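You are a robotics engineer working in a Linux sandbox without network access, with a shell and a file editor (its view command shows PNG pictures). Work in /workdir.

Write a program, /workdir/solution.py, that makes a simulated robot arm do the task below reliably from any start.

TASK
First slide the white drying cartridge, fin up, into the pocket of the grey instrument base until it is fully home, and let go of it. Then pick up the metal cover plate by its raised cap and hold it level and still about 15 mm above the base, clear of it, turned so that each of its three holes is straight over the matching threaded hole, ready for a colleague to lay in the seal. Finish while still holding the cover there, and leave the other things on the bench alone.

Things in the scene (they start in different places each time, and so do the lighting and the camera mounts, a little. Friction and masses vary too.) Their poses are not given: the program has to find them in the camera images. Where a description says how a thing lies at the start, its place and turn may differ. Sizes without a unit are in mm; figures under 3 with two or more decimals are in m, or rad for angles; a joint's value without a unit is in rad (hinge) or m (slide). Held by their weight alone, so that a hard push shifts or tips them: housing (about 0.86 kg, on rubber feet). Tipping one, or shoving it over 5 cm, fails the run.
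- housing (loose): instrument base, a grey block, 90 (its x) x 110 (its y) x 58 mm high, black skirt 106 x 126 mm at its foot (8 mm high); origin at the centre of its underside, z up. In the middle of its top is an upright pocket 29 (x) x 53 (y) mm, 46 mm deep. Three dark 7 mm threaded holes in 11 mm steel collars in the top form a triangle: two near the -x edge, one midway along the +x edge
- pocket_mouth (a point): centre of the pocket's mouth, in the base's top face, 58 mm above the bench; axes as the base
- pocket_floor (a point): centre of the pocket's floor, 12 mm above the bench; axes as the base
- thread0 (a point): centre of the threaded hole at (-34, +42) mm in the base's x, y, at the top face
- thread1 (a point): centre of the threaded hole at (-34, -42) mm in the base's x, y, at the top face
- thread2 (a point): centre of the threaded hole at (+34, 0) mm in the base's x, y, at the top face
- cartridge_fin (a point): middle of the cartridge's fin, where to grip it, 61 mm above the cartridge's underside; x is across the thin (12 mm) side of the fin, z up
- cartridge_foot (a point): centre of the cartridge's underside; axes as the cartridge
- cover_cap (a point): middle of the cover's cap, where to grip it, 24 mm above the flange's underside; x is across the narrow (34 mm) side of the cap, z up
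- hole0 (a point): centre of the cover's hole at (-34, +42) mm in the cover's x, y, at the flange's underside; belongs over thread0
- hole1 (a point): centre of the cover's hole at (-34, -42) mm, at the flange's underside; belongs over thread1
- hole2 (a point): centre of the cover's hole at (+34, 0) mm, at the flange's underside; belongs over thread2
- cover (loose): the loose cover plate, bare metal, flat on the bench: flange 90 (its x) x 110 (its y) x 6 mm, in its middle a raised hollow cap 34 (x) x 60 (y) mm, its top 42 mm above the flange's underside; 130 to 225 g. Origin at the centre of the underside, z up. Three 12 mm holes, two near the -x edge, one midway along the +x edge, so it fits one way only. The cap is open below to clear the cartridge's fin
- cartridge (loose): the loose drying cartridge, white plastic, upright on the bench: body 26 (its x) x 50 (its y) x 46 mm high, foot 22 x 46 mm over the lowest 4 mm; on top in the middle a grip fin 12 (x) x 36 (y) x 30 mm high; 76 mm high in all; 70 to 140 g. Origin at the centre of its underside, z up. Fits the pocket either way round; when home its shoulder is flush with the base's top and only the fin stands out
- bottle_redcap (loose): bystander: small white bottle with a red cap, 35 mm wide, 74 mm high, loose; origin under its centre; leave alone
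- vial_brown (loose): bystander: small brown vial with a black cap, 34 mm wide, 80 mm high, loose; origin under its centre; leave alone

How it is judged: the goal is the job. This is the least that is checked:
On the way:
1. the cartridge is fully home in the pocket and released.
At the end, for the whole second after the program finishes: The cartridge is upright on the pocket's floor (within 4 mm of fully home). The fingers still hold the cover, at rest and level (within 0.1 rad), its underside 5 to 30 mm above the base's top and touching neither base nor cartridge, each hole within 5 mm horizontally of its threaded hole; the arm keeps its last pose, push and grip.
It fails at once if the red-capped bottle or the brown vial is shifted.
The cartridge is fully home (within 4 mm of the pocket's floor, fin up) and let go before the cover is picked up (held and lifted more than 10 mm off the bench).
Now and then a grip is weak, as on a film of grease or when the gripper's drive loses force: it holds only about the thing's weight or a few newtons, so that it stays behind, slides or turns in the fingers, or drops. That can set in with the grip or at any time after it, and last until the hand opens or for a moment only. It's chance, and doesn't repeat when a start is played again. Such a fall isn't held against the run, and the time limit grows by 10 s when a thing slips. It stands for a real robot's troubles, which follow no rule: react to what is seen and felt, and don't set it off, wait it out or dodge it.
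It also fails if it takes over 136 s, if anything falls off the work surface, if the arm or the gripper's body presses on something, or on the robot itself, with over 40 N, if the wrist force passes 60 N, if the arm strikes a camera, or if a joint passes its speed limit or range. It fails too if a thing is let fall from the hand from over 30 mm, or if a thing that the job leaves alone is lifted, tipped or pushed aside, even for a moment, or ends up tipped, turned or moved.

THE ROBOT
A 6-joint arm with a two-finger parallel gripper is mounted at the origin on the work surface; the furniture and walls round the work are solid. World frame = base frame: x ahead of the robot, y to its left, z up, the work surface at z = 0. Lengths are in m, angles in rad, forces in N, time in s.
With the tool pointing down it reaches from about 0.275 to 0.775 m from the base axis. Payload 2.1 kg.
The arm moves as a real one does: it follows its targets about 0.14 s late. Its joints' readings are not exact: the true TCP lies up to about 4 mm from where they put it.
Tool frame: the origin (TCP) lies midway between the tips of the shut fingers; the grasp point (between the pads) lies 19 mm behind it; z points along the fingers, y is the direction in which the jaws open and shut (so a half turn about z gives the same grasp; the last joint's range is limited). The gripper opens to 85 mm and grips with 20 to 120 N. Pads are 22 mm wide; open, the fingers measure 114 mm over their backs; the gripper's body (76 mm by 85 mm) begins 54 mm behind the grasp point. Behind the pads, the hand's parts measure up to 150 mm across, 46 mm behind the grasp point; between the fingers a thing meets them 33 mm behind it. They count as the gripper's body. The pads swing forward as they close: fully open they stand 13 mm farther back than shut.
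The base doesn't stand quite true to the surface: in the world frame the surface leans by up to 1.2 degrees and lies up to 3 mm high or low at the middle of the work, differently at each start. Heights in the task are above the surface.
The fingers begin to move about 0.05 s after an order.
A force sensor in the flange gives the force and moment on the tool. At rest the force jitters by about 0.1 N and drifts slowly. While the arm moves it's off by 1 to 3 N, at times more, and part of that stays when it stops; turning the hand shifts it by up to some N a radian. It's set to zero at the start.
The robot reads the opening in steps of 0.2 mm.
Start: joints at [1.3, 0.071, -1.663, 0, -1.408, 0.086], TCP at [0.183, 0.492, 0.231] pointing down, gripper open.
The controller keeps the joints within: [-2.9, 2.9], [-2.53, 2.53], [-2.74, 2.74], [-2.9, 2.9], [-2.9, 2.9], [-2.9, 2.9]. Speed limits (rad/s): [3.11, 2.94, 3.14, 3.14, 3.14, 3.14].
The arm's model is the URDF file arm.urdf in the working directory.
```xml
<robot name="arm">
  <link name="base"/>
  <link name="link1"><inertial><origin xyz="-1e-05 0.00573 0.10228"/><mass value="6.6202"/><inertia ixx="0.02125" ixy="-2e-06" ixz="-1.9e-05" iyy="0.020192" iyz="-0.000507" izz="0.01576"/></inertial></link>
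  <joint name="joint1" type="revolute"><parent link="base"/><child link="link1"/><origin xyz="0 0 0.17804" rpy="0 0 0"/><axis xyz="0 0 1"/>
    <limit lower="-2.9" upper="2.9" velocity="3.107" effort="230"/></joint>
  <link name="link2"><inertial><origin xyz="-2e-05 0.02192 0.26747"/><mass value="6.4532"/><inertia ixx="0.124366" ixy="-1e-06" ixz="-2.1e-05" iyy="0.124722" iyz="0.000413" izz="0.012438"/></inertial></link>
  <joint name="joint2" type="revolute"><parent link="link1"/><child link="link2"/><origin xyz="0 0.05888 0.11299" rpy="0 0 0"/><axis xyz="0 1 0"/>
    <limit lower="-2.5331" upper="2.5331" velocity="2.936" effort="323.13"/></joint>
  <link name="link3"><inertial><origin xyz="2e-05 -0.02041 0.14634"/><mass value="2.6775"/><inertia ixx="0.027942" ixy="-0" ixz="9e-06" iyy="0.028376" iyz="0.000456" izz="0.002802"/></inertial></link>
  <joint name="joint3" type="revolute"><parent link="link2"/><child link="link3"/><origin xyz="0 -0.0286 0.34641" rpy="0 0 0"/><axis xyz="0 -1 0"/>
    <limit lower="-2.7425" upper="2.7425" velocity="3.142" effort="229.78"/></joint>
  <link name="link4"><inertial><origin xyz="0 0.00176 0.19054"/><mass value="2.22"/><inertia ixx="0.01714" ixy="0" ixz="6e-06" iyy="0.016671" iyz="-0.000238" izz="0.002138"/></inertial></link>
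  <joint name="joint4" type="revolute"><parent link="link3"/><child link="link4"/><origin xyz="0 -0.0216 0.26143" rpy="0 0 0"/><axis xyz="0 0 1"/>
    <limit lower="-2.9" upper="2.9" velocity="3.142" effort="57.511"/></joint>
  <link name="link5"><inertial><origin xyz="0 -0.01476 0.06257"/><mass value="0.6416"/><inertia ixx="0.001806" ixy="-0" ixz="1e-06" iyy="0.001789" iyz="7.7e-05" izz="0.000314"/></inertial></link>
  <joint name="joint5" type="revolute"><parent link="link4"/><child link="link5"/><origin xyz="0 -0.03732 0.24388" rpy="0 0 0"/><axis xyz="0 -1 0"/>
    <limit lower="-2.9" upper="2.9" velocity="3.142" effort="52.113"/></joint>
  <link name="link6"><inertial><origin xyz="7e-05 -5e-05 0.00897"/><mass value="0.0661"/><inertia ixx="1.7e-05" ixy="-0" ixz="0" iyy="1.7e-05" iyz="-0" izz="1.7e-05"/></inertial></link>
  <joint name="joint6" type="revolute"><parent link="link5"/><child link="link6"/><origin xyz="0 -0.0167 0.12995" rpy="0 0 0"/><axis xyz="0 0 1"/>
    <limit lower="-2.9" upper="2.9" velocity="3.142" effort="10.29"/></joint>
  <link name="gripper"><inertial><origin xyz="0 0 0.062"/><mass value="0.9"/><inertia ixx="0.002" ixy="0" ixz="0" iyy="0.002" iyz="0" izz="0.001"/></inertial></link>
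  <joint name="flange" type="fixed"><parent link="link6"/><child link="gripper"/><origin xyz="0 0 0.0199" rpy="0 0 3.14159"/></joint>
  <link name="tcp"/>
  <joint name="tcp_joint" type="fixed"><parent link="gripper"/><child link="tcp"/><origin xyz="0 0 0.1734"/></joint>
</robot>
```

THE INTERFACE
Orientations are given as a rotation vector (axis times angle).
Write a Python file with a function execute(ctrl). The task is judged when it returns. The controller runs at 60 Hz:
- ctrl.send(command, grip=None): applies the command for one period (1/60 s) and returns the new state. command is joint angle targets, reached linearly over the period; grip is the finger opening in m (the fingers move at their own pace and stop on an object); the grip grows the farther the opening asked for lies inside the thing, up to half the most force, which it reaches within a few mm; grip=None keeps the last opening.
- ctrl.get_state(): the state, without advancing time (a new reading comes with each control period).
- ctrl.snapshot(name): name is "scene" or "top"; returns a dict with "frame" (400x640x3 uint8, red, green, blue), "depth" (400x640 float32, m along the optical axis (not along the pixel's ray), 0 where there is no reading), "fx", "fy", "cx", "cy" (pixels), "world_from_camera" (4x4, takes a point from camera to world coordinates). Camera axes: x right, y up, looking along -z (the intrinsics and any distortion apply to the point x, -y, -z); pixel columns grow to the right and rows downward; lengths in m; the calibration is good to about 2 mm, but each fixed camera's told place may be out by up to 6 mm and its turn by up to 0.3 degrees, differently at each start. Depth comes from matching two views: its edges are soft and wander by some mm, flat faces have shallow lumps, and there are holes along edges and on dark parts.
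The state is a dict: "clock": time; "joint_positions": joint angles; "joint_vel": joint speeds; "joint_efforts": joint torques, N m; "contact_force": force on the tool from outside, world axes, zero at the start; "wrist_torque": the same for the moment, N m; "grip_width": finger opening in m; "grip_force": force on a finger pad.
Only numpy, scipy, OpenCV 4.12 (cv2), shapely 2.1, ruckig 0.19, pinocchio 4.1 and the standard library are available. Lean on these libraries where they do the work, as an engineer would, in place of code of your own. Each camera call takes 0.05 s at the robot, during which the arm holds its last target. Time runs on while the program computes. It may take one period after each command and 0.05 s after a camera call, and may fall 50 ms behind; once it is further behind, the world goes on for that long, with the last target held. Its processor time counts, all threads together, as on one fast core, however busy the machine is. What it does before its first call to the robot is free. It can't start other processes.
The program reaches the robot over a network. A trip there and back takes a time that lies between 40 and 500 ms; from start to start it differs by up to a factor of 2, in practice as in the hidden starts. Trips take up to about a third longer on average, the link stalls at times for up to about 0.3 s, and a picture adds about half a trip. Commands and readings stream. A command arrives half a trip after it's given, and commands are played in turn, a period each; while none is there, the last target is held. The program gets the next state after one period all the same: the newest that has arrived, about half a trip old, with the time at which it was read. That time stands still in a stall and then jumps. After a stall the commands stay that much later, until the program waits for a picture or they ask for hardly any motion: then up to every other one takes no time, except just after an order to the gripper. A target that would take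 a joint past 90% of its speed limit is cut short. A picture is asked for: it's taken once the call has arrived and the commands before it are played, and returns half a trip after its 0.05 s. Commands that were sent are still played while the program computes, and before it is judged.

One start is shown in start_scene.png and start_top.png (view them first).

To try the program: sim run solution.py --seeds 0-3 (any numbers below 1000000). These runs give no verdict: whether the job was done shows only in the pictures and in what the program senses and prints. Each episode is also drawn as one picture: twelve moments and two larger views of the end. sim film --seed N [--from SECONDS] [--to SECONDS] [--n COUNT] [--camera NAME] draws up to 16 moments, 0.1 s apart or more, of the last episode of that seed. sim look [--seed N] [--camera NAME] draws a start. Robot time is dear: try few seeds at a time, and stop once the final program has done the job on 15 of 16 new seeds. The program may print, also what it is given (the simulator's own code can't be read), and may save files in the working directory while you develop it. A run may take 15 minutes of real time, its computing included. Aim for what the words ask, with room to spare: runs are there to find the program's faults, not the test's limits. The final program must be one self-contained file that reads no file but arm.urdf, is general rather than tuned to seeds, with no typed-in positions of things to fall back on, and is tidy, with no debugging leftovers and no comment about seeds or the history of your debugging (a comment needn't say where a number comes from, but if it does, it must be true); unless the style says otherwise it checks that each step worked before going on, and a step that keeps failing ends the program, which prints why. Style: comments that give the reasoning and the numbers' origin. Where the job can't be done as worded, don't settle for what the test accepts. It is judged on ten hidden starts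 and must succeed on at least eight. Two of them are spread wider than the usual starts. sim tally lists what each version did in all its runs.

View /workdir/start_scene.png

View /workdir/start_top.png

```bash
cd /workdir; ls -la; sim --help; sim run --help; sim look --help; sim film --help; nproc; python -V; which python python3; cat arm.urdf | head -5
```

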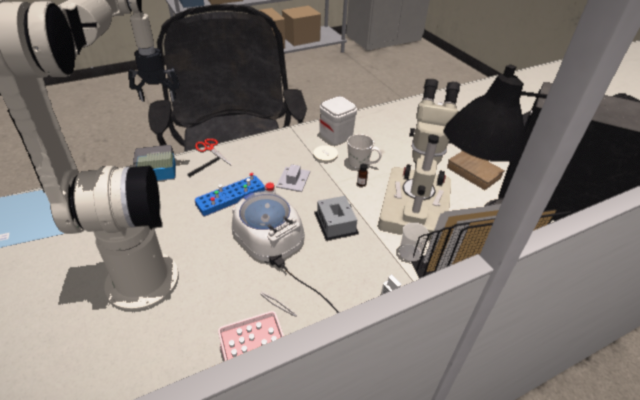

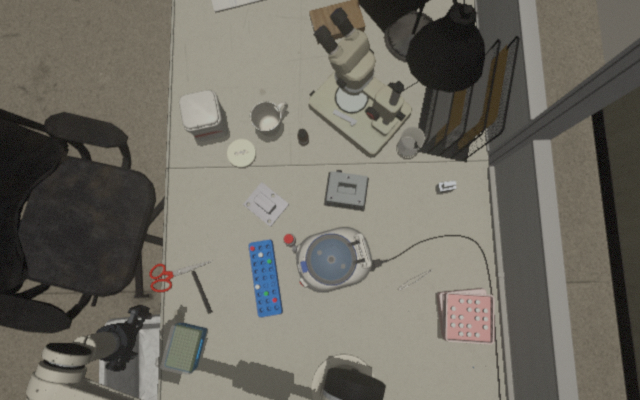

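```text
total 668
drwxr-xr-x  3 agent agent   4096 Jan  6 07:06 .
drwxr-xr-x 23 root  root    4096 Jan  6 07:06 ..
-rw-r--r--  1 agent agent   3038 Jan  1  1970 arm.urdf
drwxr-xr-x  2 agent agent   4096 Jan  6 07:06 pics
-rw-r--r--  1 agent agent 286785 Jan  1  1970 start_scene.png
-rw-r--r--  1 agent agent 376435 Jan  1  1970 start_top.png
usage: sim [-h] {run,look,film,tally} ...

positional arguments:
  {run,look,film,tally}

options:
  -h, --help            show this help message and exit
usage: sim run [-h] [--seeds SEEDS] [--film] program

positional arguments:
  program

options:
  -h, --help     show this help message and exit
  --seeds SEEDS
  --film
usage: sim look [-h] [--seed SEED] [--camera CAMERA]

options:
  -h, --help       show this help message and exit
  --seed SEED
  --camera CAMERA
usage: sim film [-h] [--seed SEED] [--from START] [--to STOP] [--n N]
                [--camera CAMERA]

options:
  -h, --help       show this help message and exit
  --seed SEED
  --from START
  --to STOP
  --n N
  --camera CAMERA
4
Python 3.13.15
/bin/python
/bin/python3
<robot name="arm">
  <link name="base"/>
  <link name="link1"><inertial><origin xyz="-1e-05 0.00573 0.10228"/><mass value="6.6202"/><inertia ixx="0.02125" ixy="-2e-06" ixz="-1.9e-05" iyy="0.020192" iyz="-0.000507" izz="0.01576"/></inertial></link>
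  <joint name="joint1" type="revolute"><parent link="base"/><child link="link1"/><origin xyz="0 0 0.17804" rpy="0 0 0"/><axis xyz="0 0 1"/>
    <limit lower="-2.9" upper="2.9" velocity="3.107" effort="230"/></joint>
```

```bash
cd /workdir; mkdir -p dev data; cat > dev/cap.py <<'E'
import numpy as np, pickle, time, os
def execute(ctrl):
    s=ctrl.get_state(); print(s)
    out=[]
    for i in range(3):
        for n in ("top","scene"):
            d=ctrl.snapshot(n); d['name']=n; out.append(d)
            print(n, ctrl.get_state()['clock'])
    print({k:v for k,v in out[0].items() if k not in('frame','depth')})
    print({k:v for k,v in out[1].items() if k not in('frame','depth')})
    pickle.dump(out,open('data/cap_%d.pkl'%(time.time()*1000),'wb'))
E
time sim run dev/cap.py --seeds 0-3; ls data pics; python -c "import matplotlib"
```

```text
seed 0: ran (6.18 s)
  peaks (forces smoothed over 0.04 s; joint_speed as a share of its limit): {'wrist_N': 0.02, 'joint_speed': 0.0}
  printed:
    {'clock': 0.0, 'joint_positions': array([ 1.30048990e+00,  7.09497785e-02, -1.66372479e+00,  7.44385936e-05,
           -1.40770319e+00,  8.64709694e-02]), 'joint_vel': array([ 0.00059454, -0.00040662, -0.00105727, -0.00081478, -0.00161657,
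            0.0001116 ]), 'joint_efforts': array([ 1.52235408e-02, -2.45904287e+01,  2.13033430e+01, -8.54646210e-01,
           -4.68785368e-02,  2.48349671e-02]), 'contact_force': array([0., 0., 0.]), 'wrist_torque': array([-3.41022949e-05, -4.79830184e-04,  2.90254268e-04]), 'grip_force': 0.0, 'grip_width': 0.085417}
    top 0.5417
    scene 1.3833
    top 2.2
    scene 2.9667
    top 3.7917
    scene 4.5583
    {'fx': 453.6372715111075, 'fy': 453.6372715111075, 'cx': 323.7698200530975, 'cy': 197.12693467752467, 'world_from_camera': array([[ 2.61960311e-03,  9.88410185e-01, -1.51784205e-01,
             3.47520964e-01],
           [-9.99956569e-01,  1.23156609e-03, -9.23809483e-03,
             4.44773673e-02],
           [-8.94409473e-03,  1.51801813e-01,  9.88370484e-01,
             1.36918669e+00],
           [ 0.00000000e+00,  0.00000000e+00,  0.00000000e+00,
             1.00000000e+00]]), 'name': 'top'}
    {'fx': 427.9436344347413, 'fy': 427.9436344347413, 'cx': 313.51542647281633, 'cy': 195.38478176376952, 'world_from_camera': array([[ 0.87472197,  0.33751931, -0.34776745,  0.0756749 ],
           [-0.48362064,  0.56176334, -0.67121757, -0.82923209],
           [-0.03118589,  0.75531627,  0.65461804,  0.90624548],
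           [ 0.        ,  0.        ,  0.        ,  1.        ]]), 'name': 'scene'}
seed 1: ran (5.12 s)
  peaks (forces smoothed over 0.04 s; joint_speed as a share of its limit): {'wrist_N': 0.02, 'joint_speed': 0.0}
  printed:
    {'clock': 0.0, 'joint_positions': array([ 1.30051056e+00,  7.06364140e-02, -1.66333117e+00,  6.41708578e-05,
           -1.40770496e+00,  8.65068747e-02]), 'joint_vel': array([-0.00039449,  0.00013015, -0.00086056, -0.00048237,  0.00093878,
            0.00112339]), 'joint_efforts': array([ -0.35594819, -27.8437039 ,  24.02653063,  -0.87545102,
             0.06151691,   0.05777113]), 'contact_force': array([0., 0., 0.]), 'wrist_torque': array([0.0055615 , 0.00370746, 0.00209564]), 'grip_force': 0.0, 'grip_width': 0.085417}
    top 0.425
    scene 1.075
    top 1.6917
    scene 2.3167
    top 2.9917
    scene 3.6083
    {'fx': 453.6372715111075, 'fy': 453.6372715111075, 'cx': 323.7698200530975, 'cy': 197.12693467752467, 'world_from_camera': array([[-0.019081  ,  0.99359981, -0.11133431,  0.36939904],
           [-0.99980189, -0.018331  ,  0.00775625,  0.05052053],
           [ 0.00566574,  0.11146025,  0.99375274,  1.36466057],
           [ 0.        ,  0.        ,  0.        ,  1.        ]]), 'name': 'top'}
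    {'fx': 427.9436344347413, 'fy': 427.9436344347413, 'cx': 313.51542647281633, 'cy': 195.38478176376952, 'world_from_camera': array([[ 0.87657443,  0.33102965, -0.34933743,  0.10676492],
           [-0.48098709,  0.57786206, -0.6593382 , -0.79969935],
           [-0.01639164,  0.7459858 ,  0.6657601 ,  0.92374484],
           [ 0.        ,  0.        ,  0.        ,  1.        ]]), 'name': 'scene'}
seed 2: ran (4.28 s)
  peaks (forces smoothed over 0.04 s; joint_speed as a share of its limit): {'wrist_N': 0.04, 'joint_speed': 0.0}
  printed:
    {'clock': 0.0, 'joint_positions': array([ 1.30051930e+00,  7.06356018e-02, -1.66332337e+00,  7.23652427e-05,
           -1.40771314e+00,  8.65175204e-02]), 'joint_vel': array([-6.49010918e-04, -7.93545527e-04,  1.23136894e-03,  8.61691956e-06,
           -2.23429487e-04, -1.08706511e-03]), 'joint_efforts': array([  0.10928891, -28.56719962,  23.8786054 ,  -0.84875927,
            -0.0481844 ,  -0.04466168]), 'contact_force': array([0., 0., 0.]), 'wrist_torque': array([-8.53754067e-05,  8.07965124e-04,  6.09281210e-04]), 'grip_force': 0.0, 'grip_width': 0.085417}
    top 0.3083
    scene 0.7917
    top 1.2667
    scene 1.8167
    top 2.3083
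    scene 2.825
    {'fx': 453.6372715111075, 'fy': 453.6372715111075, 'cx': 323.7698200530975, 'cy': 197.12693467752467, 'world_from_camera': array([[-0.02911118,  0.98802248, -0.15153918,  0.32820361],
           [-0.99935377, -0.03196626, -0.01643808,  0.02221478],
           [-0.02108533,  0.15096272,  0.98831456,  1.38926224],
           [ 0.        ,  0.        ,  0.        ,  1.        ]]), 'name': 'top'}
    {'fx': 427.9436344347413, 'fy': 427.9436344347413, 'cx': 313.51542647281633, 'cy': 195.38478176376952, 'world_from_camera': array([[ 8.81594966e-01,  3.09194784e-01, -3.56635531e-01,
             6.74728042e-02],
           [-4.72006667e-01,  5.77260866e-01, -6.66317941e-01,
            -8.32079986e-01],
           [-1.50296313e-04,  7.55756891e-01,  6.54852273e-01,
             9.07357293e-01],
           [ 0.00000000e+00,  0.00000000e+00,  0.00000000e+00,
             1.00000000e+00]]), 'name': 'scene'}
seed 3: ran (5.69 s)
  peaks (forces smoothed over 0.04 s; joint_speed as a share of its limit): {'wrist_N': 0.03, 'joint_speed': 0.0}
  printed:
    {'clock': 0.0, 'joint_positions': array([ 1.30049771e+00,  7.06316186e-02, -1.66374831e+00,  6.74746139e-05,
           -1.40768135e+00,  8.64995945e-02]), 'joint_vel': array([-0.000531  ,  0.0006795 ,  0.00058412,  0.00047345, -0.00037501,
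           -0.00079881]), 'joint_efforts': array([ 4.75748038e-01, -2.85364324e+01,  2.12848818e+01, -7.39798762e-01,
           -1.05118591e-02, -8.90873775e-03]), 'contact_force': array([0., 0., 0.]), 'wrist_torque': array([-0.00437826,  0.00068576,  0.00333766]), 'grip_force': 0.0, 'grip_width': 0.085417}
    top 0.5333
    scene 1.25
    top 1.9167
    scene 2.7417
    top 3.45
    scene 4.1667
    {'fx': 453.6372715111075, 'fy': 453.6372715111075, 'cx': 323.7698200530975, 'cy': 197.12693467752467, 'world_from_camera': array([[-0.01226098,  0.98788294, -0.15471573,  0.32089778],
           [-0.99987143, -0.01371168, -0.00831287,  0.03311647],
           [-0.01033355,  0.15459392,  0.98792405,  1.37922735],
           [ 0.        ,  0.        ,  0.        ,  1.        ]]), 'name': 'top'}
    {'fx': 427.9436344347413, 'fy': 427.9436344347413, 'cx': 313.51542647281633, 'cy': 195.38478176376952, 'world_from_camera': array([[ 0.89403819,  0.26598767, -0.36048062,  0.06203687],
           [-0.44657187,  0.59313197, -0.66990151, -0.81299726],
           [ 0.03562704,  0.75989803,  0.64906525,  0.90937607],
           [ 0.        ,  0.        ,  0.        ,  1.        ]]), 'name': 'scene'}
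4 run
data:
cap_1799219237222.pkl
cap_1799219237228.pkl
cap_1799219237242.pkl
cap_1799219237729.pkl

pics:

real	0m14.151s
user	0m0.043s
sys	0m0.000s
Traceback (most recent call last):
  File "<string>", line 1, in <module>
    import matplotlib
ModuleNotFoundError: No module named 'matplotlib'
```

```bash
cd /workdir; cat > dev/v.py <<'E'
import numpy as np, pickle, glob, cv2
def cloud(d):
    h,w=d['depth'].shape; u,v=np.meshgrid(np.arange(w),np.arange(h)); z=d['depth']
    p=np.stack([(u-d['cx'])/d['fx']*z,-(v-d['cy'])/d['fy']*z,-z],-1); T=d['world_from_camera']
    return p@T[:3,:3].T+T[:3,3]
if __name__=='__main__':
  for k,f in enumerate(sorted(glob.glob('data/cap*'))):
    o=pickle.load(open(f,'rb'))
    rows=[]
    for d,(x0,x1,y0,y1) in zip(o[:2],[(200,500,90,290),(200,500,130,330)]):
        P=cloud(d); hm=cv2.applyColorMap(np.clip((P[...,2]+0.015)/0.11*255,0,255).astype(np.uint8),cv2.COLORMAP_TURBO); hm[d['depth']==0]=0
        a=np.hstack([d['frame'][y0:y1,x0:x1,::-1],hm[y0:y1,x0:x1]])
        rows.append(cv2.resize(a,None,fx=3,fy=3,interpolation=cv2.INTER_NEAREST))
    cv2.imwrite(f'pics/c{k}.png',np.vstack(rows))
    m=(o[0]['depth']>0)&(o[2]['depth']>0)
    print(np.median(np.abs(o[0]['depth']-o[2]['depth'])[m]),np.std(o[0]['frame'].astype(float)-o[2]['frame']))
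E
python dev/v.py
```

View /workdir/pics/c0.png

View /workdir/pics/c1.png

View /workdir/pics/c2.png

View /workdir/pics/c3.png

```text
0.0037173629 2.4133879457986027
0.0036931038 2.3255143358697348
0.0036236048 2.435810848814857
0.0035896301 2.280262599642636
```

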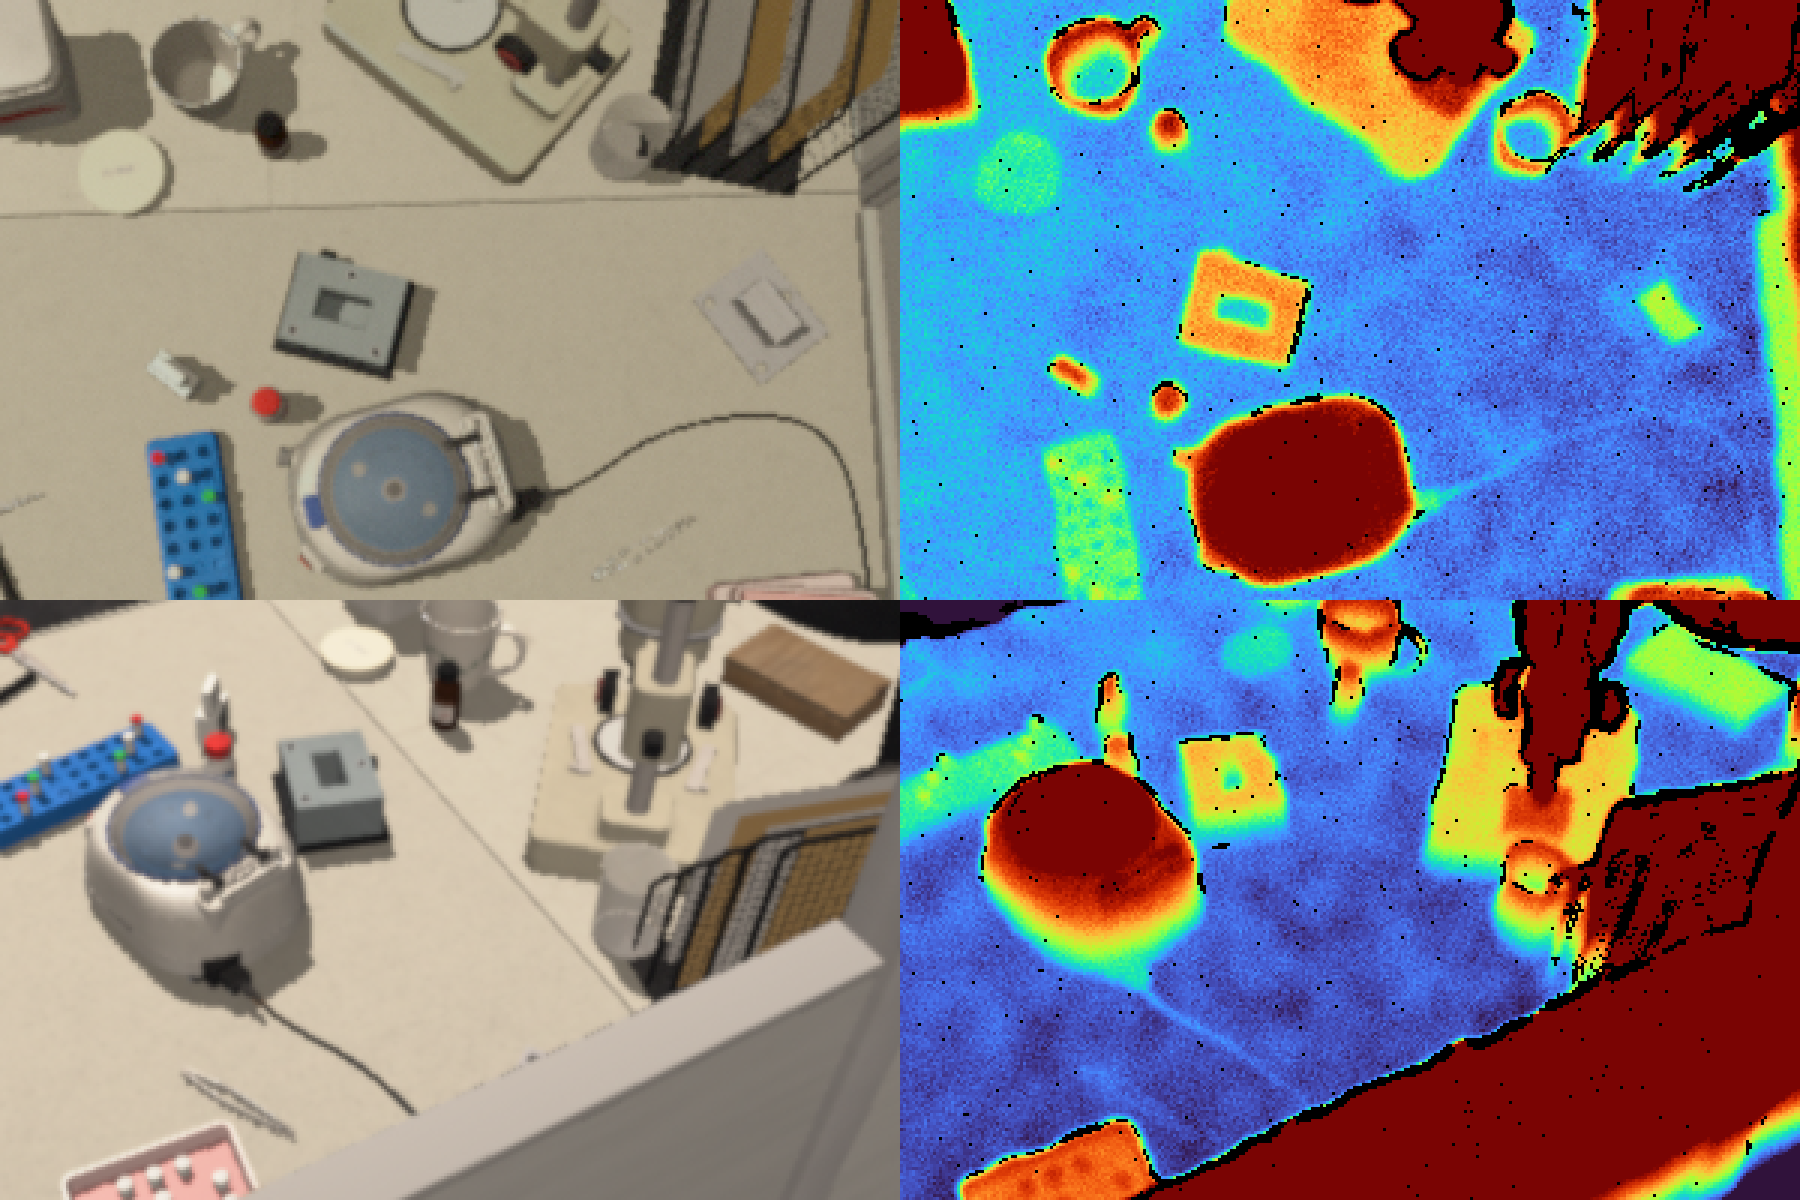

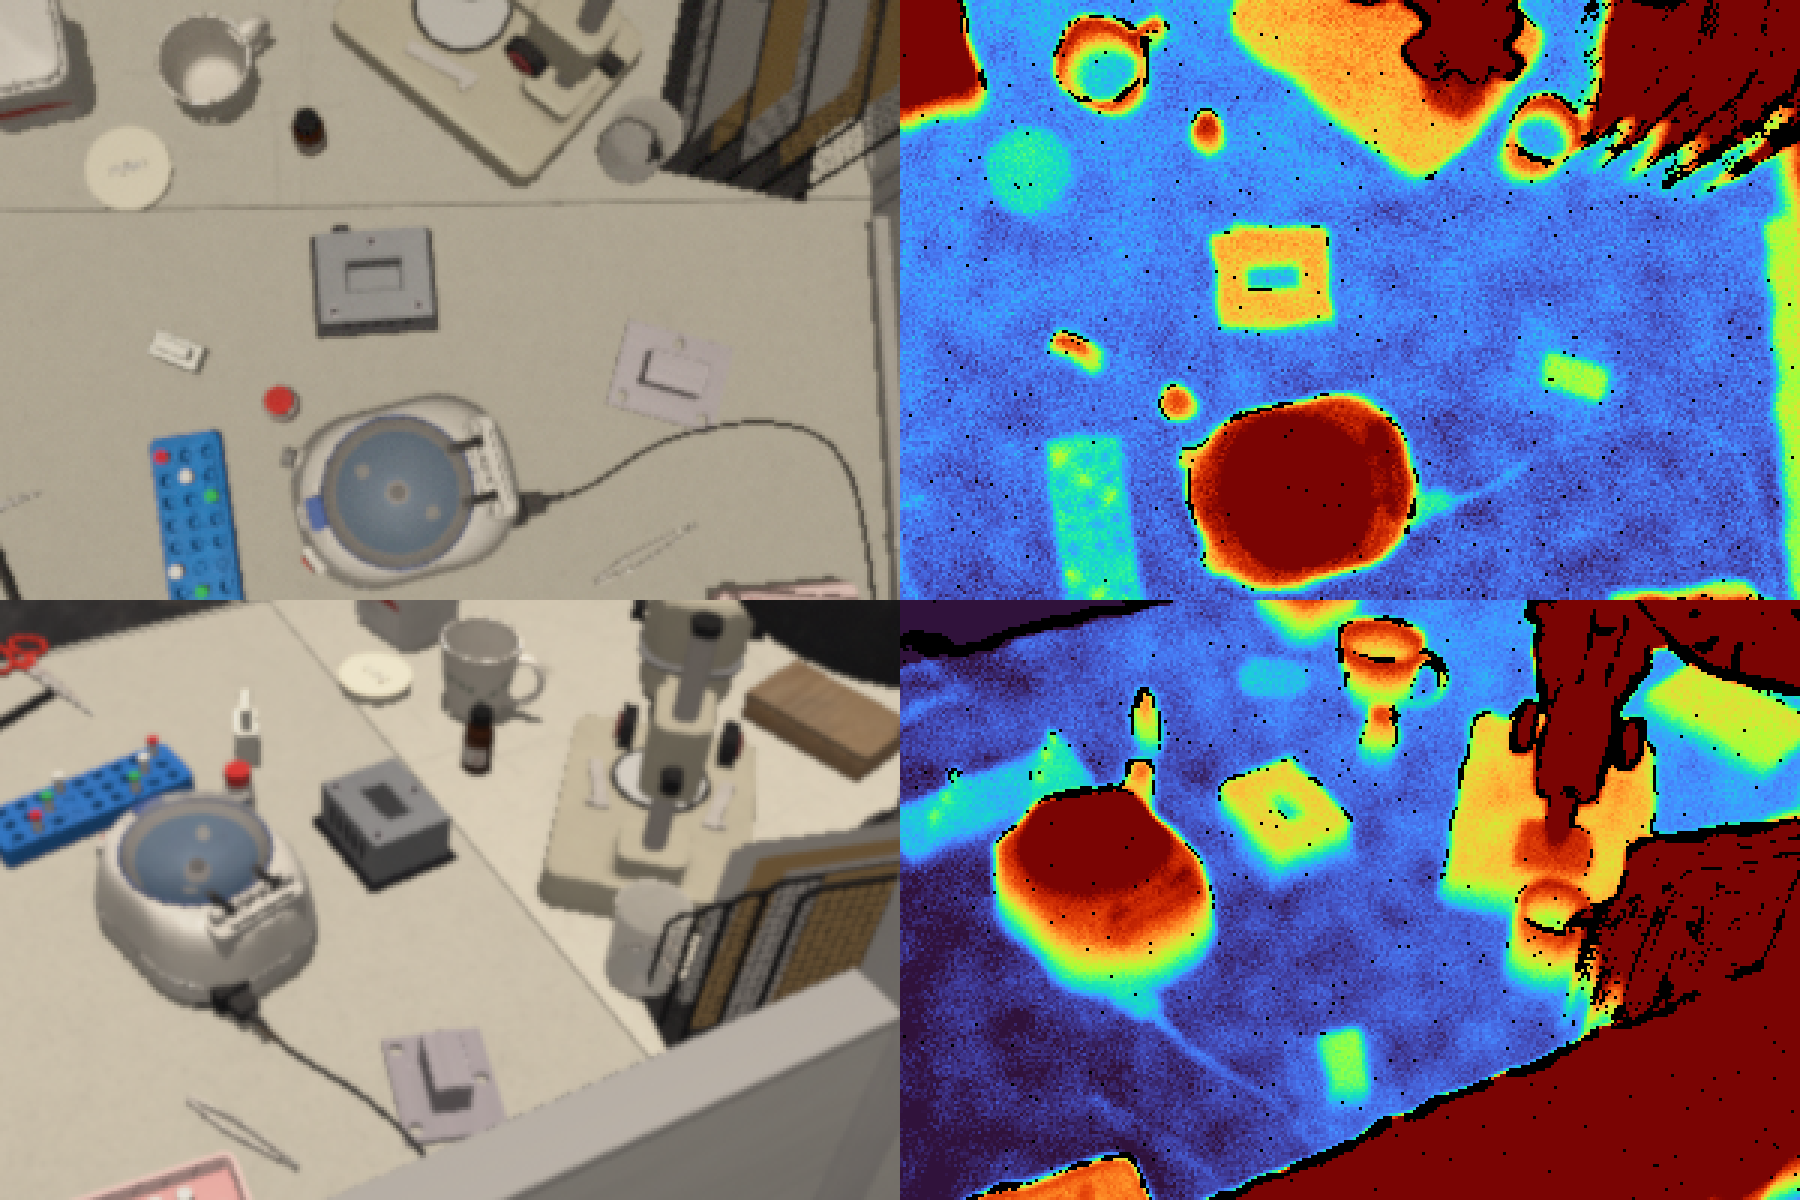

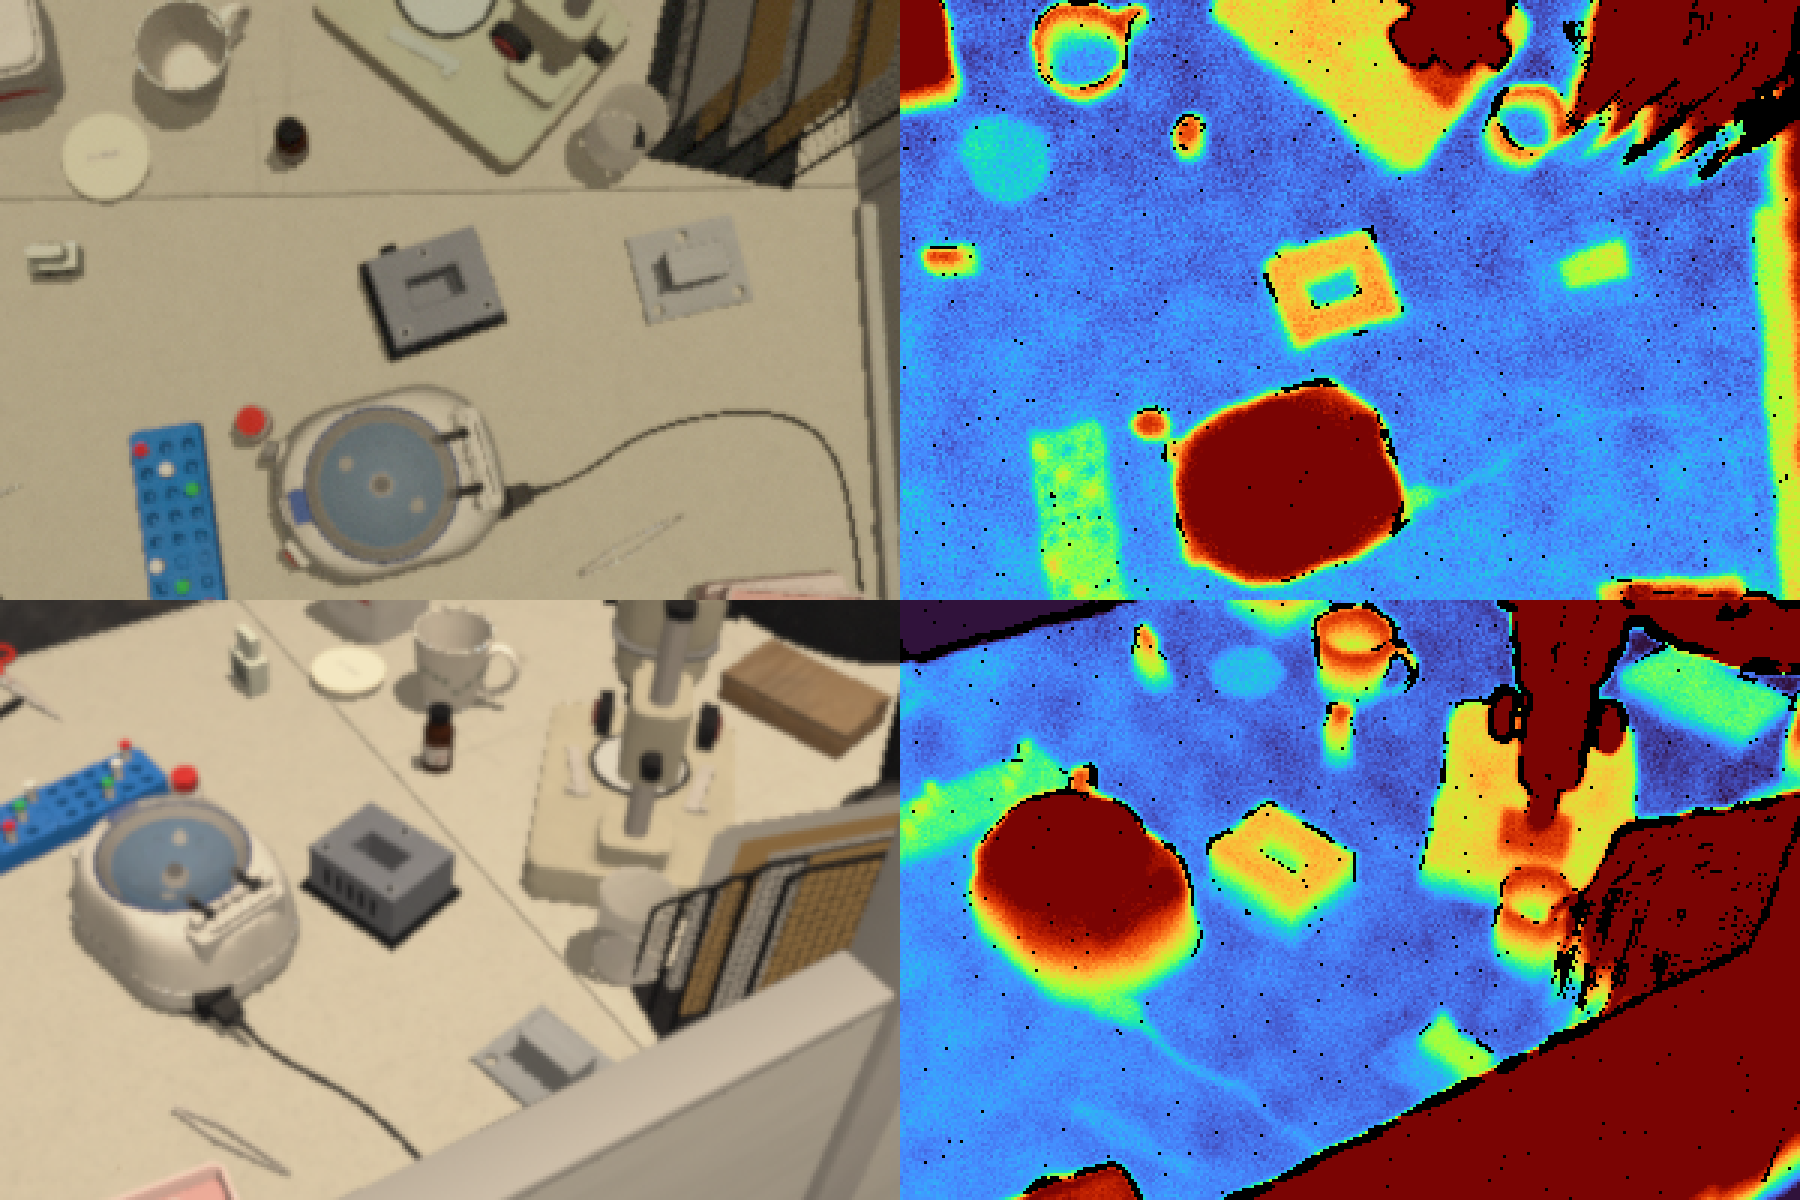

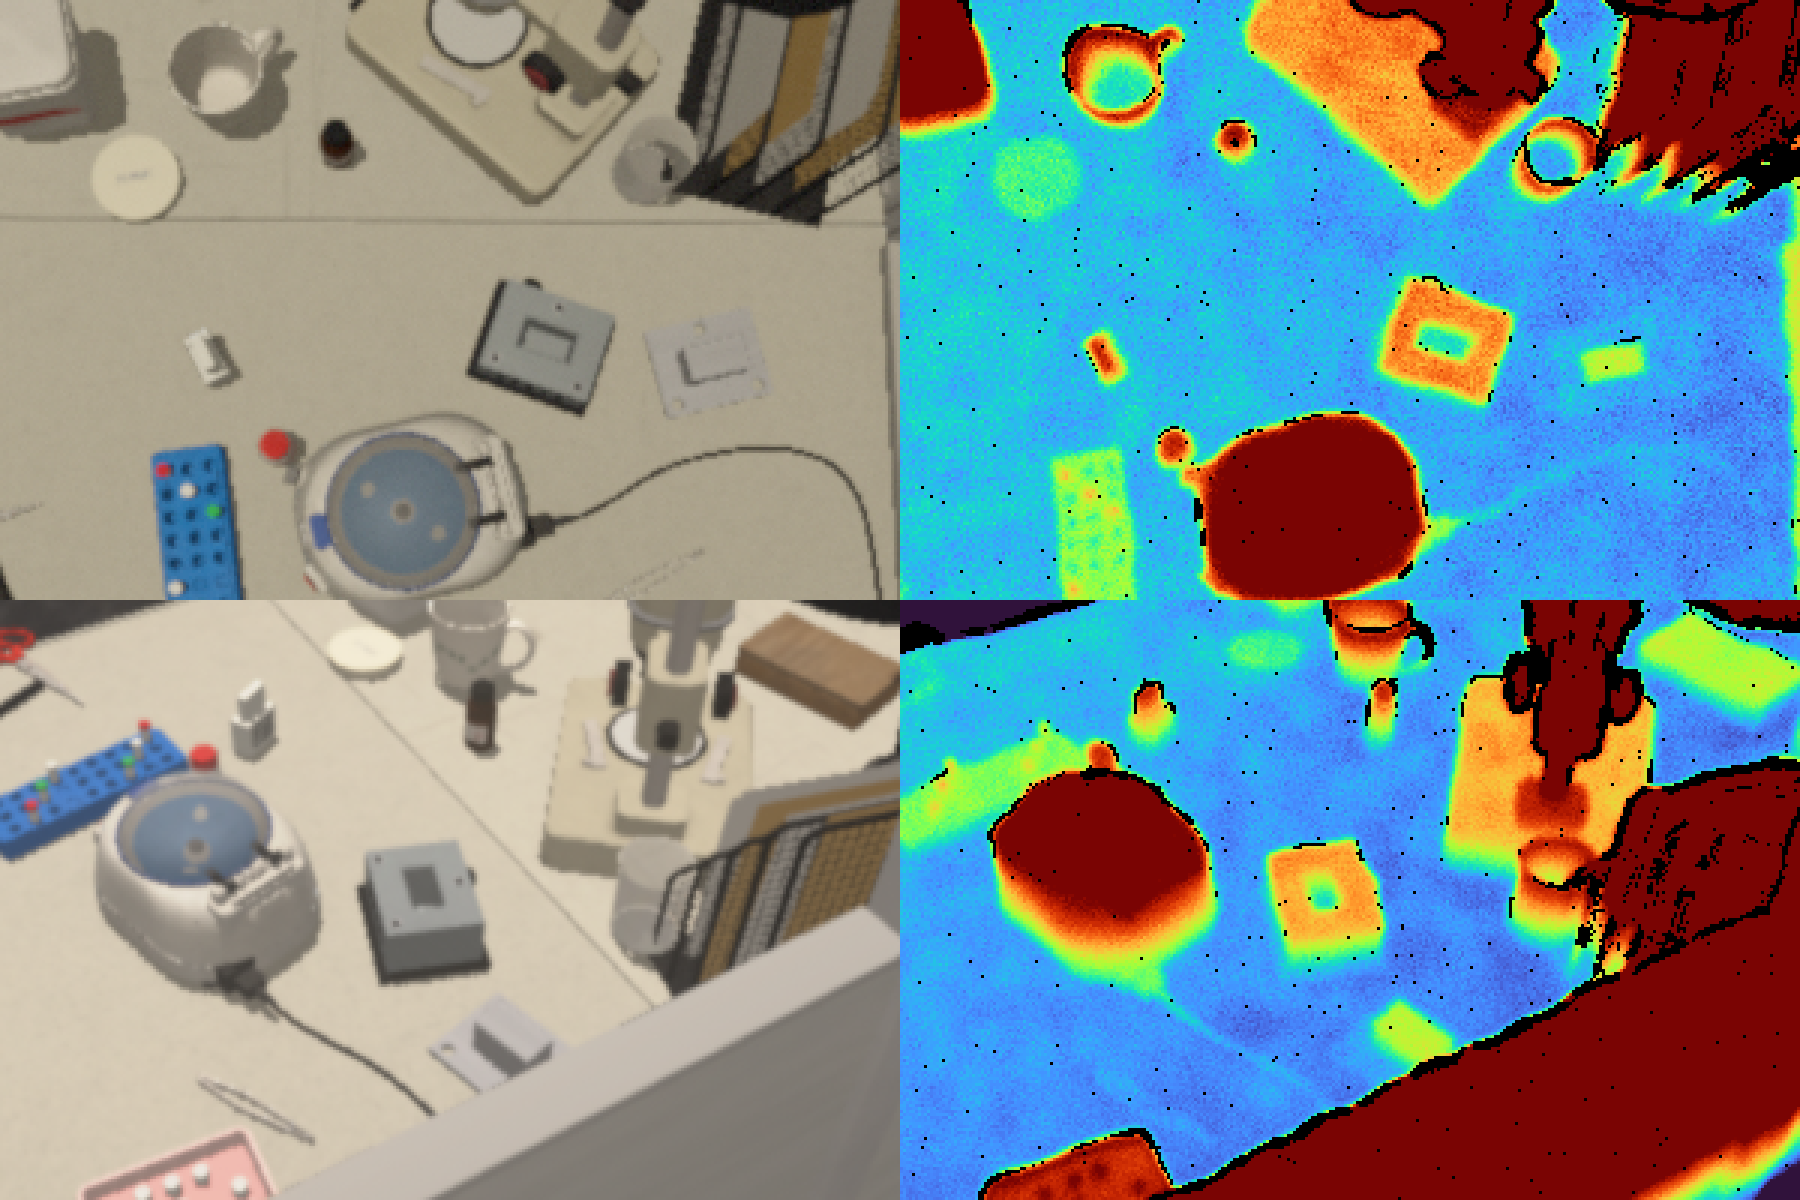

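```bash
cd /workdir; for s in 10 11 12 13 14 15 16 17 18 19 20 21; do sim look --seed $s --camera top; done | tail -3; ls pics
cat > dev/z.py <<'E'
import numpy as np, pickle, glob, cv2
pts=[[(315,194),(453,196),(257,214),(310,196+0)],[(324,183),(423,214),(259,207)],[(344,187),(430,180),(218,176)],[(381,205),(436,211),(269,208)]]
rows=[]
for k,f in enumerate(sorted(glob.glob('data/cap*'))):
    o=pickle.load(open(f,'rb')); im=np.mean([d['frame'] for d in o[::2]],0).astype(np.uint8)
    rows.append(np.hstack([cv2.resize(im[y-28:y+28,x-32:x+32,::-1],None,fx=7,fy=7,interpolation=cv2.INTER_NEAREST) for x,y in pts[k][:3]]))
cv2.imwrite('pics/z.png',np.vstack(rows))
E
python dev/z.py
```

View /workdir/pics/z.png

```text
picture: /workdir/pics/look_10.png
picture: /workdir/pics/look_11.png
picture: /workdir/pics/look_12.png
c0.png
c1.png
c2.png
c3.png
look_1.png
look_10.png
look_11.png
look_12.png
look_2.png
look_3.png
look_4.png
look_5.png
look_6.png
look_7.png
look_8.png
look_9.png
```

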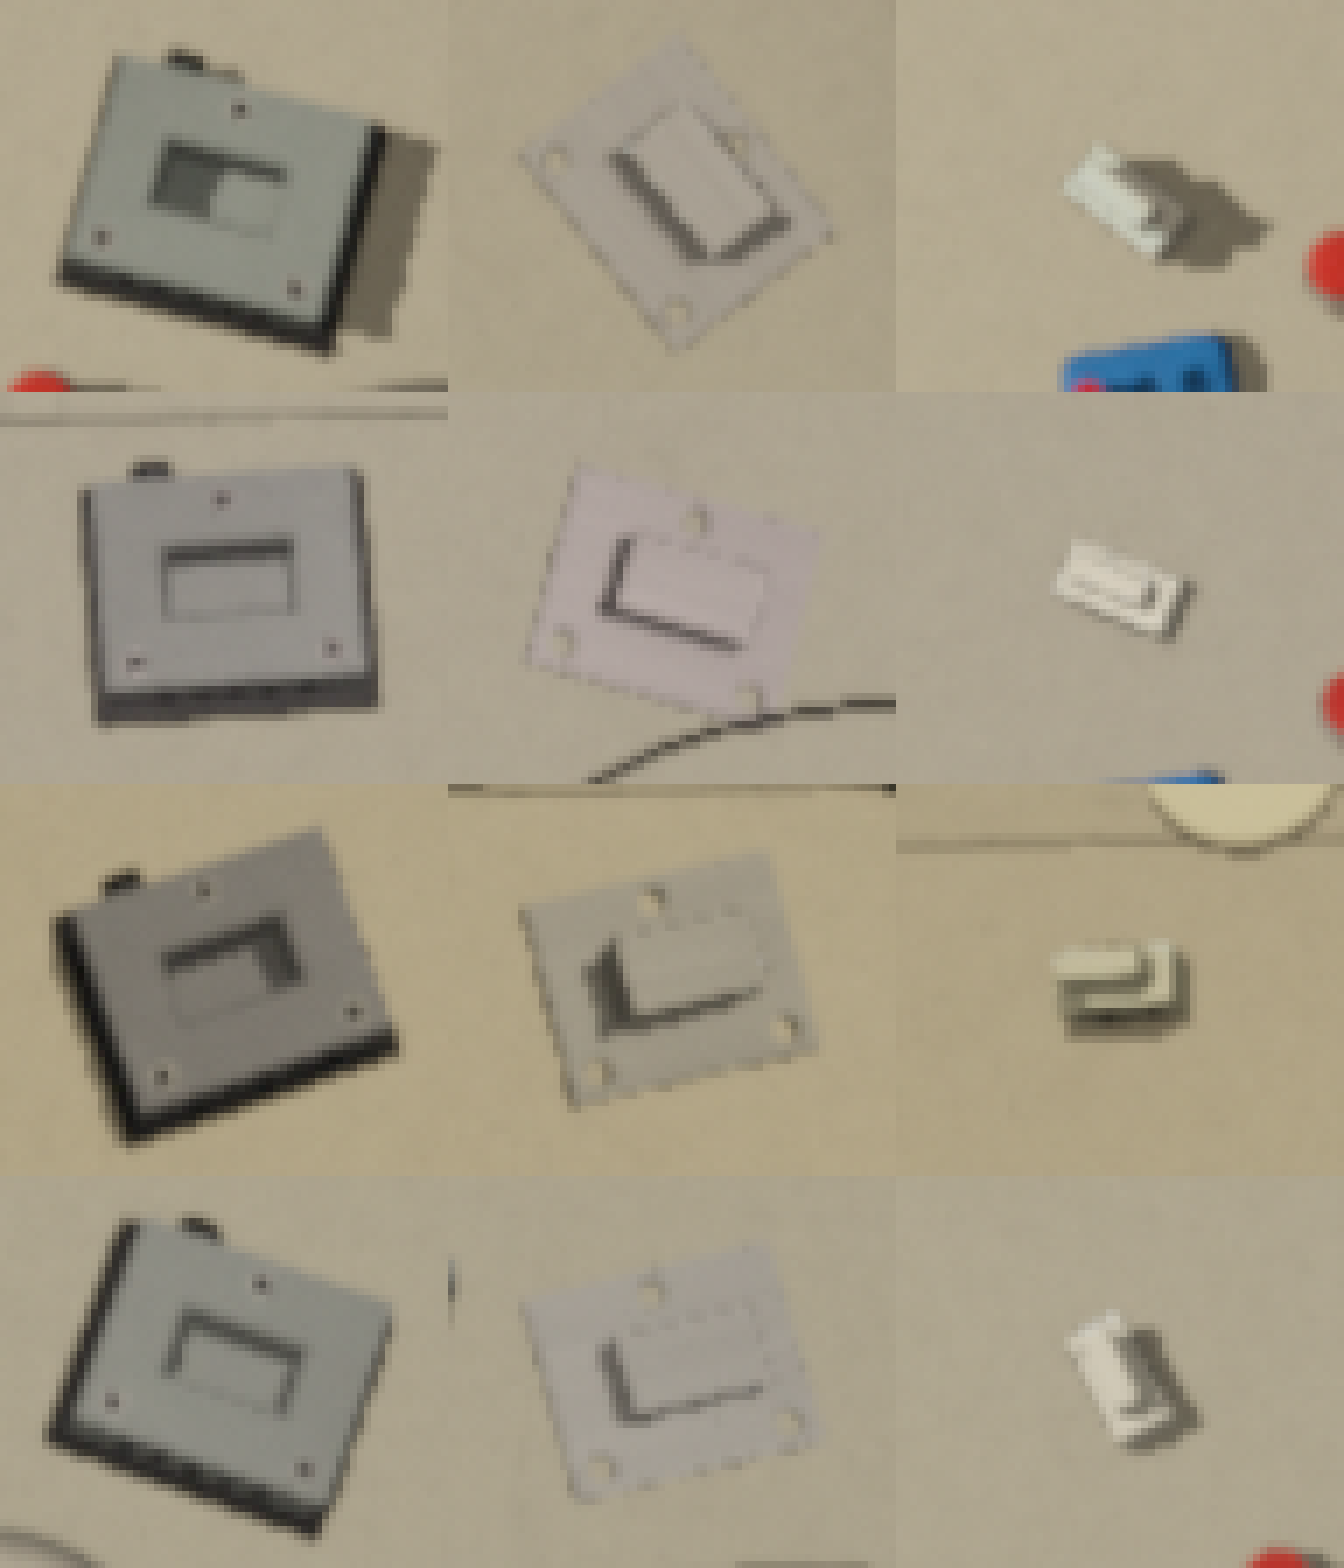

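```bash
cd /workdir; python - <<'E'
import cv2,numpy as np
I=[cv2.imread(f'pics/look_{i}.png') for i in range(1,13)]; print(I[0].shape)
s=I[0].shape[1]/640
I=[cv2.resize(i[int(110*s):int(280*s),int(190*s):int(500*s)],(620,340),interpolation=cv2.INTER_CUBIC) for i in I]
cv2.imwrite('pics/z.png',np.vstack([np.hstack(I[i:i+3]) for i in range(0,12,3)]))
E
```

View /workdir/pics/z.png

```text
(400, 640, 3)
```

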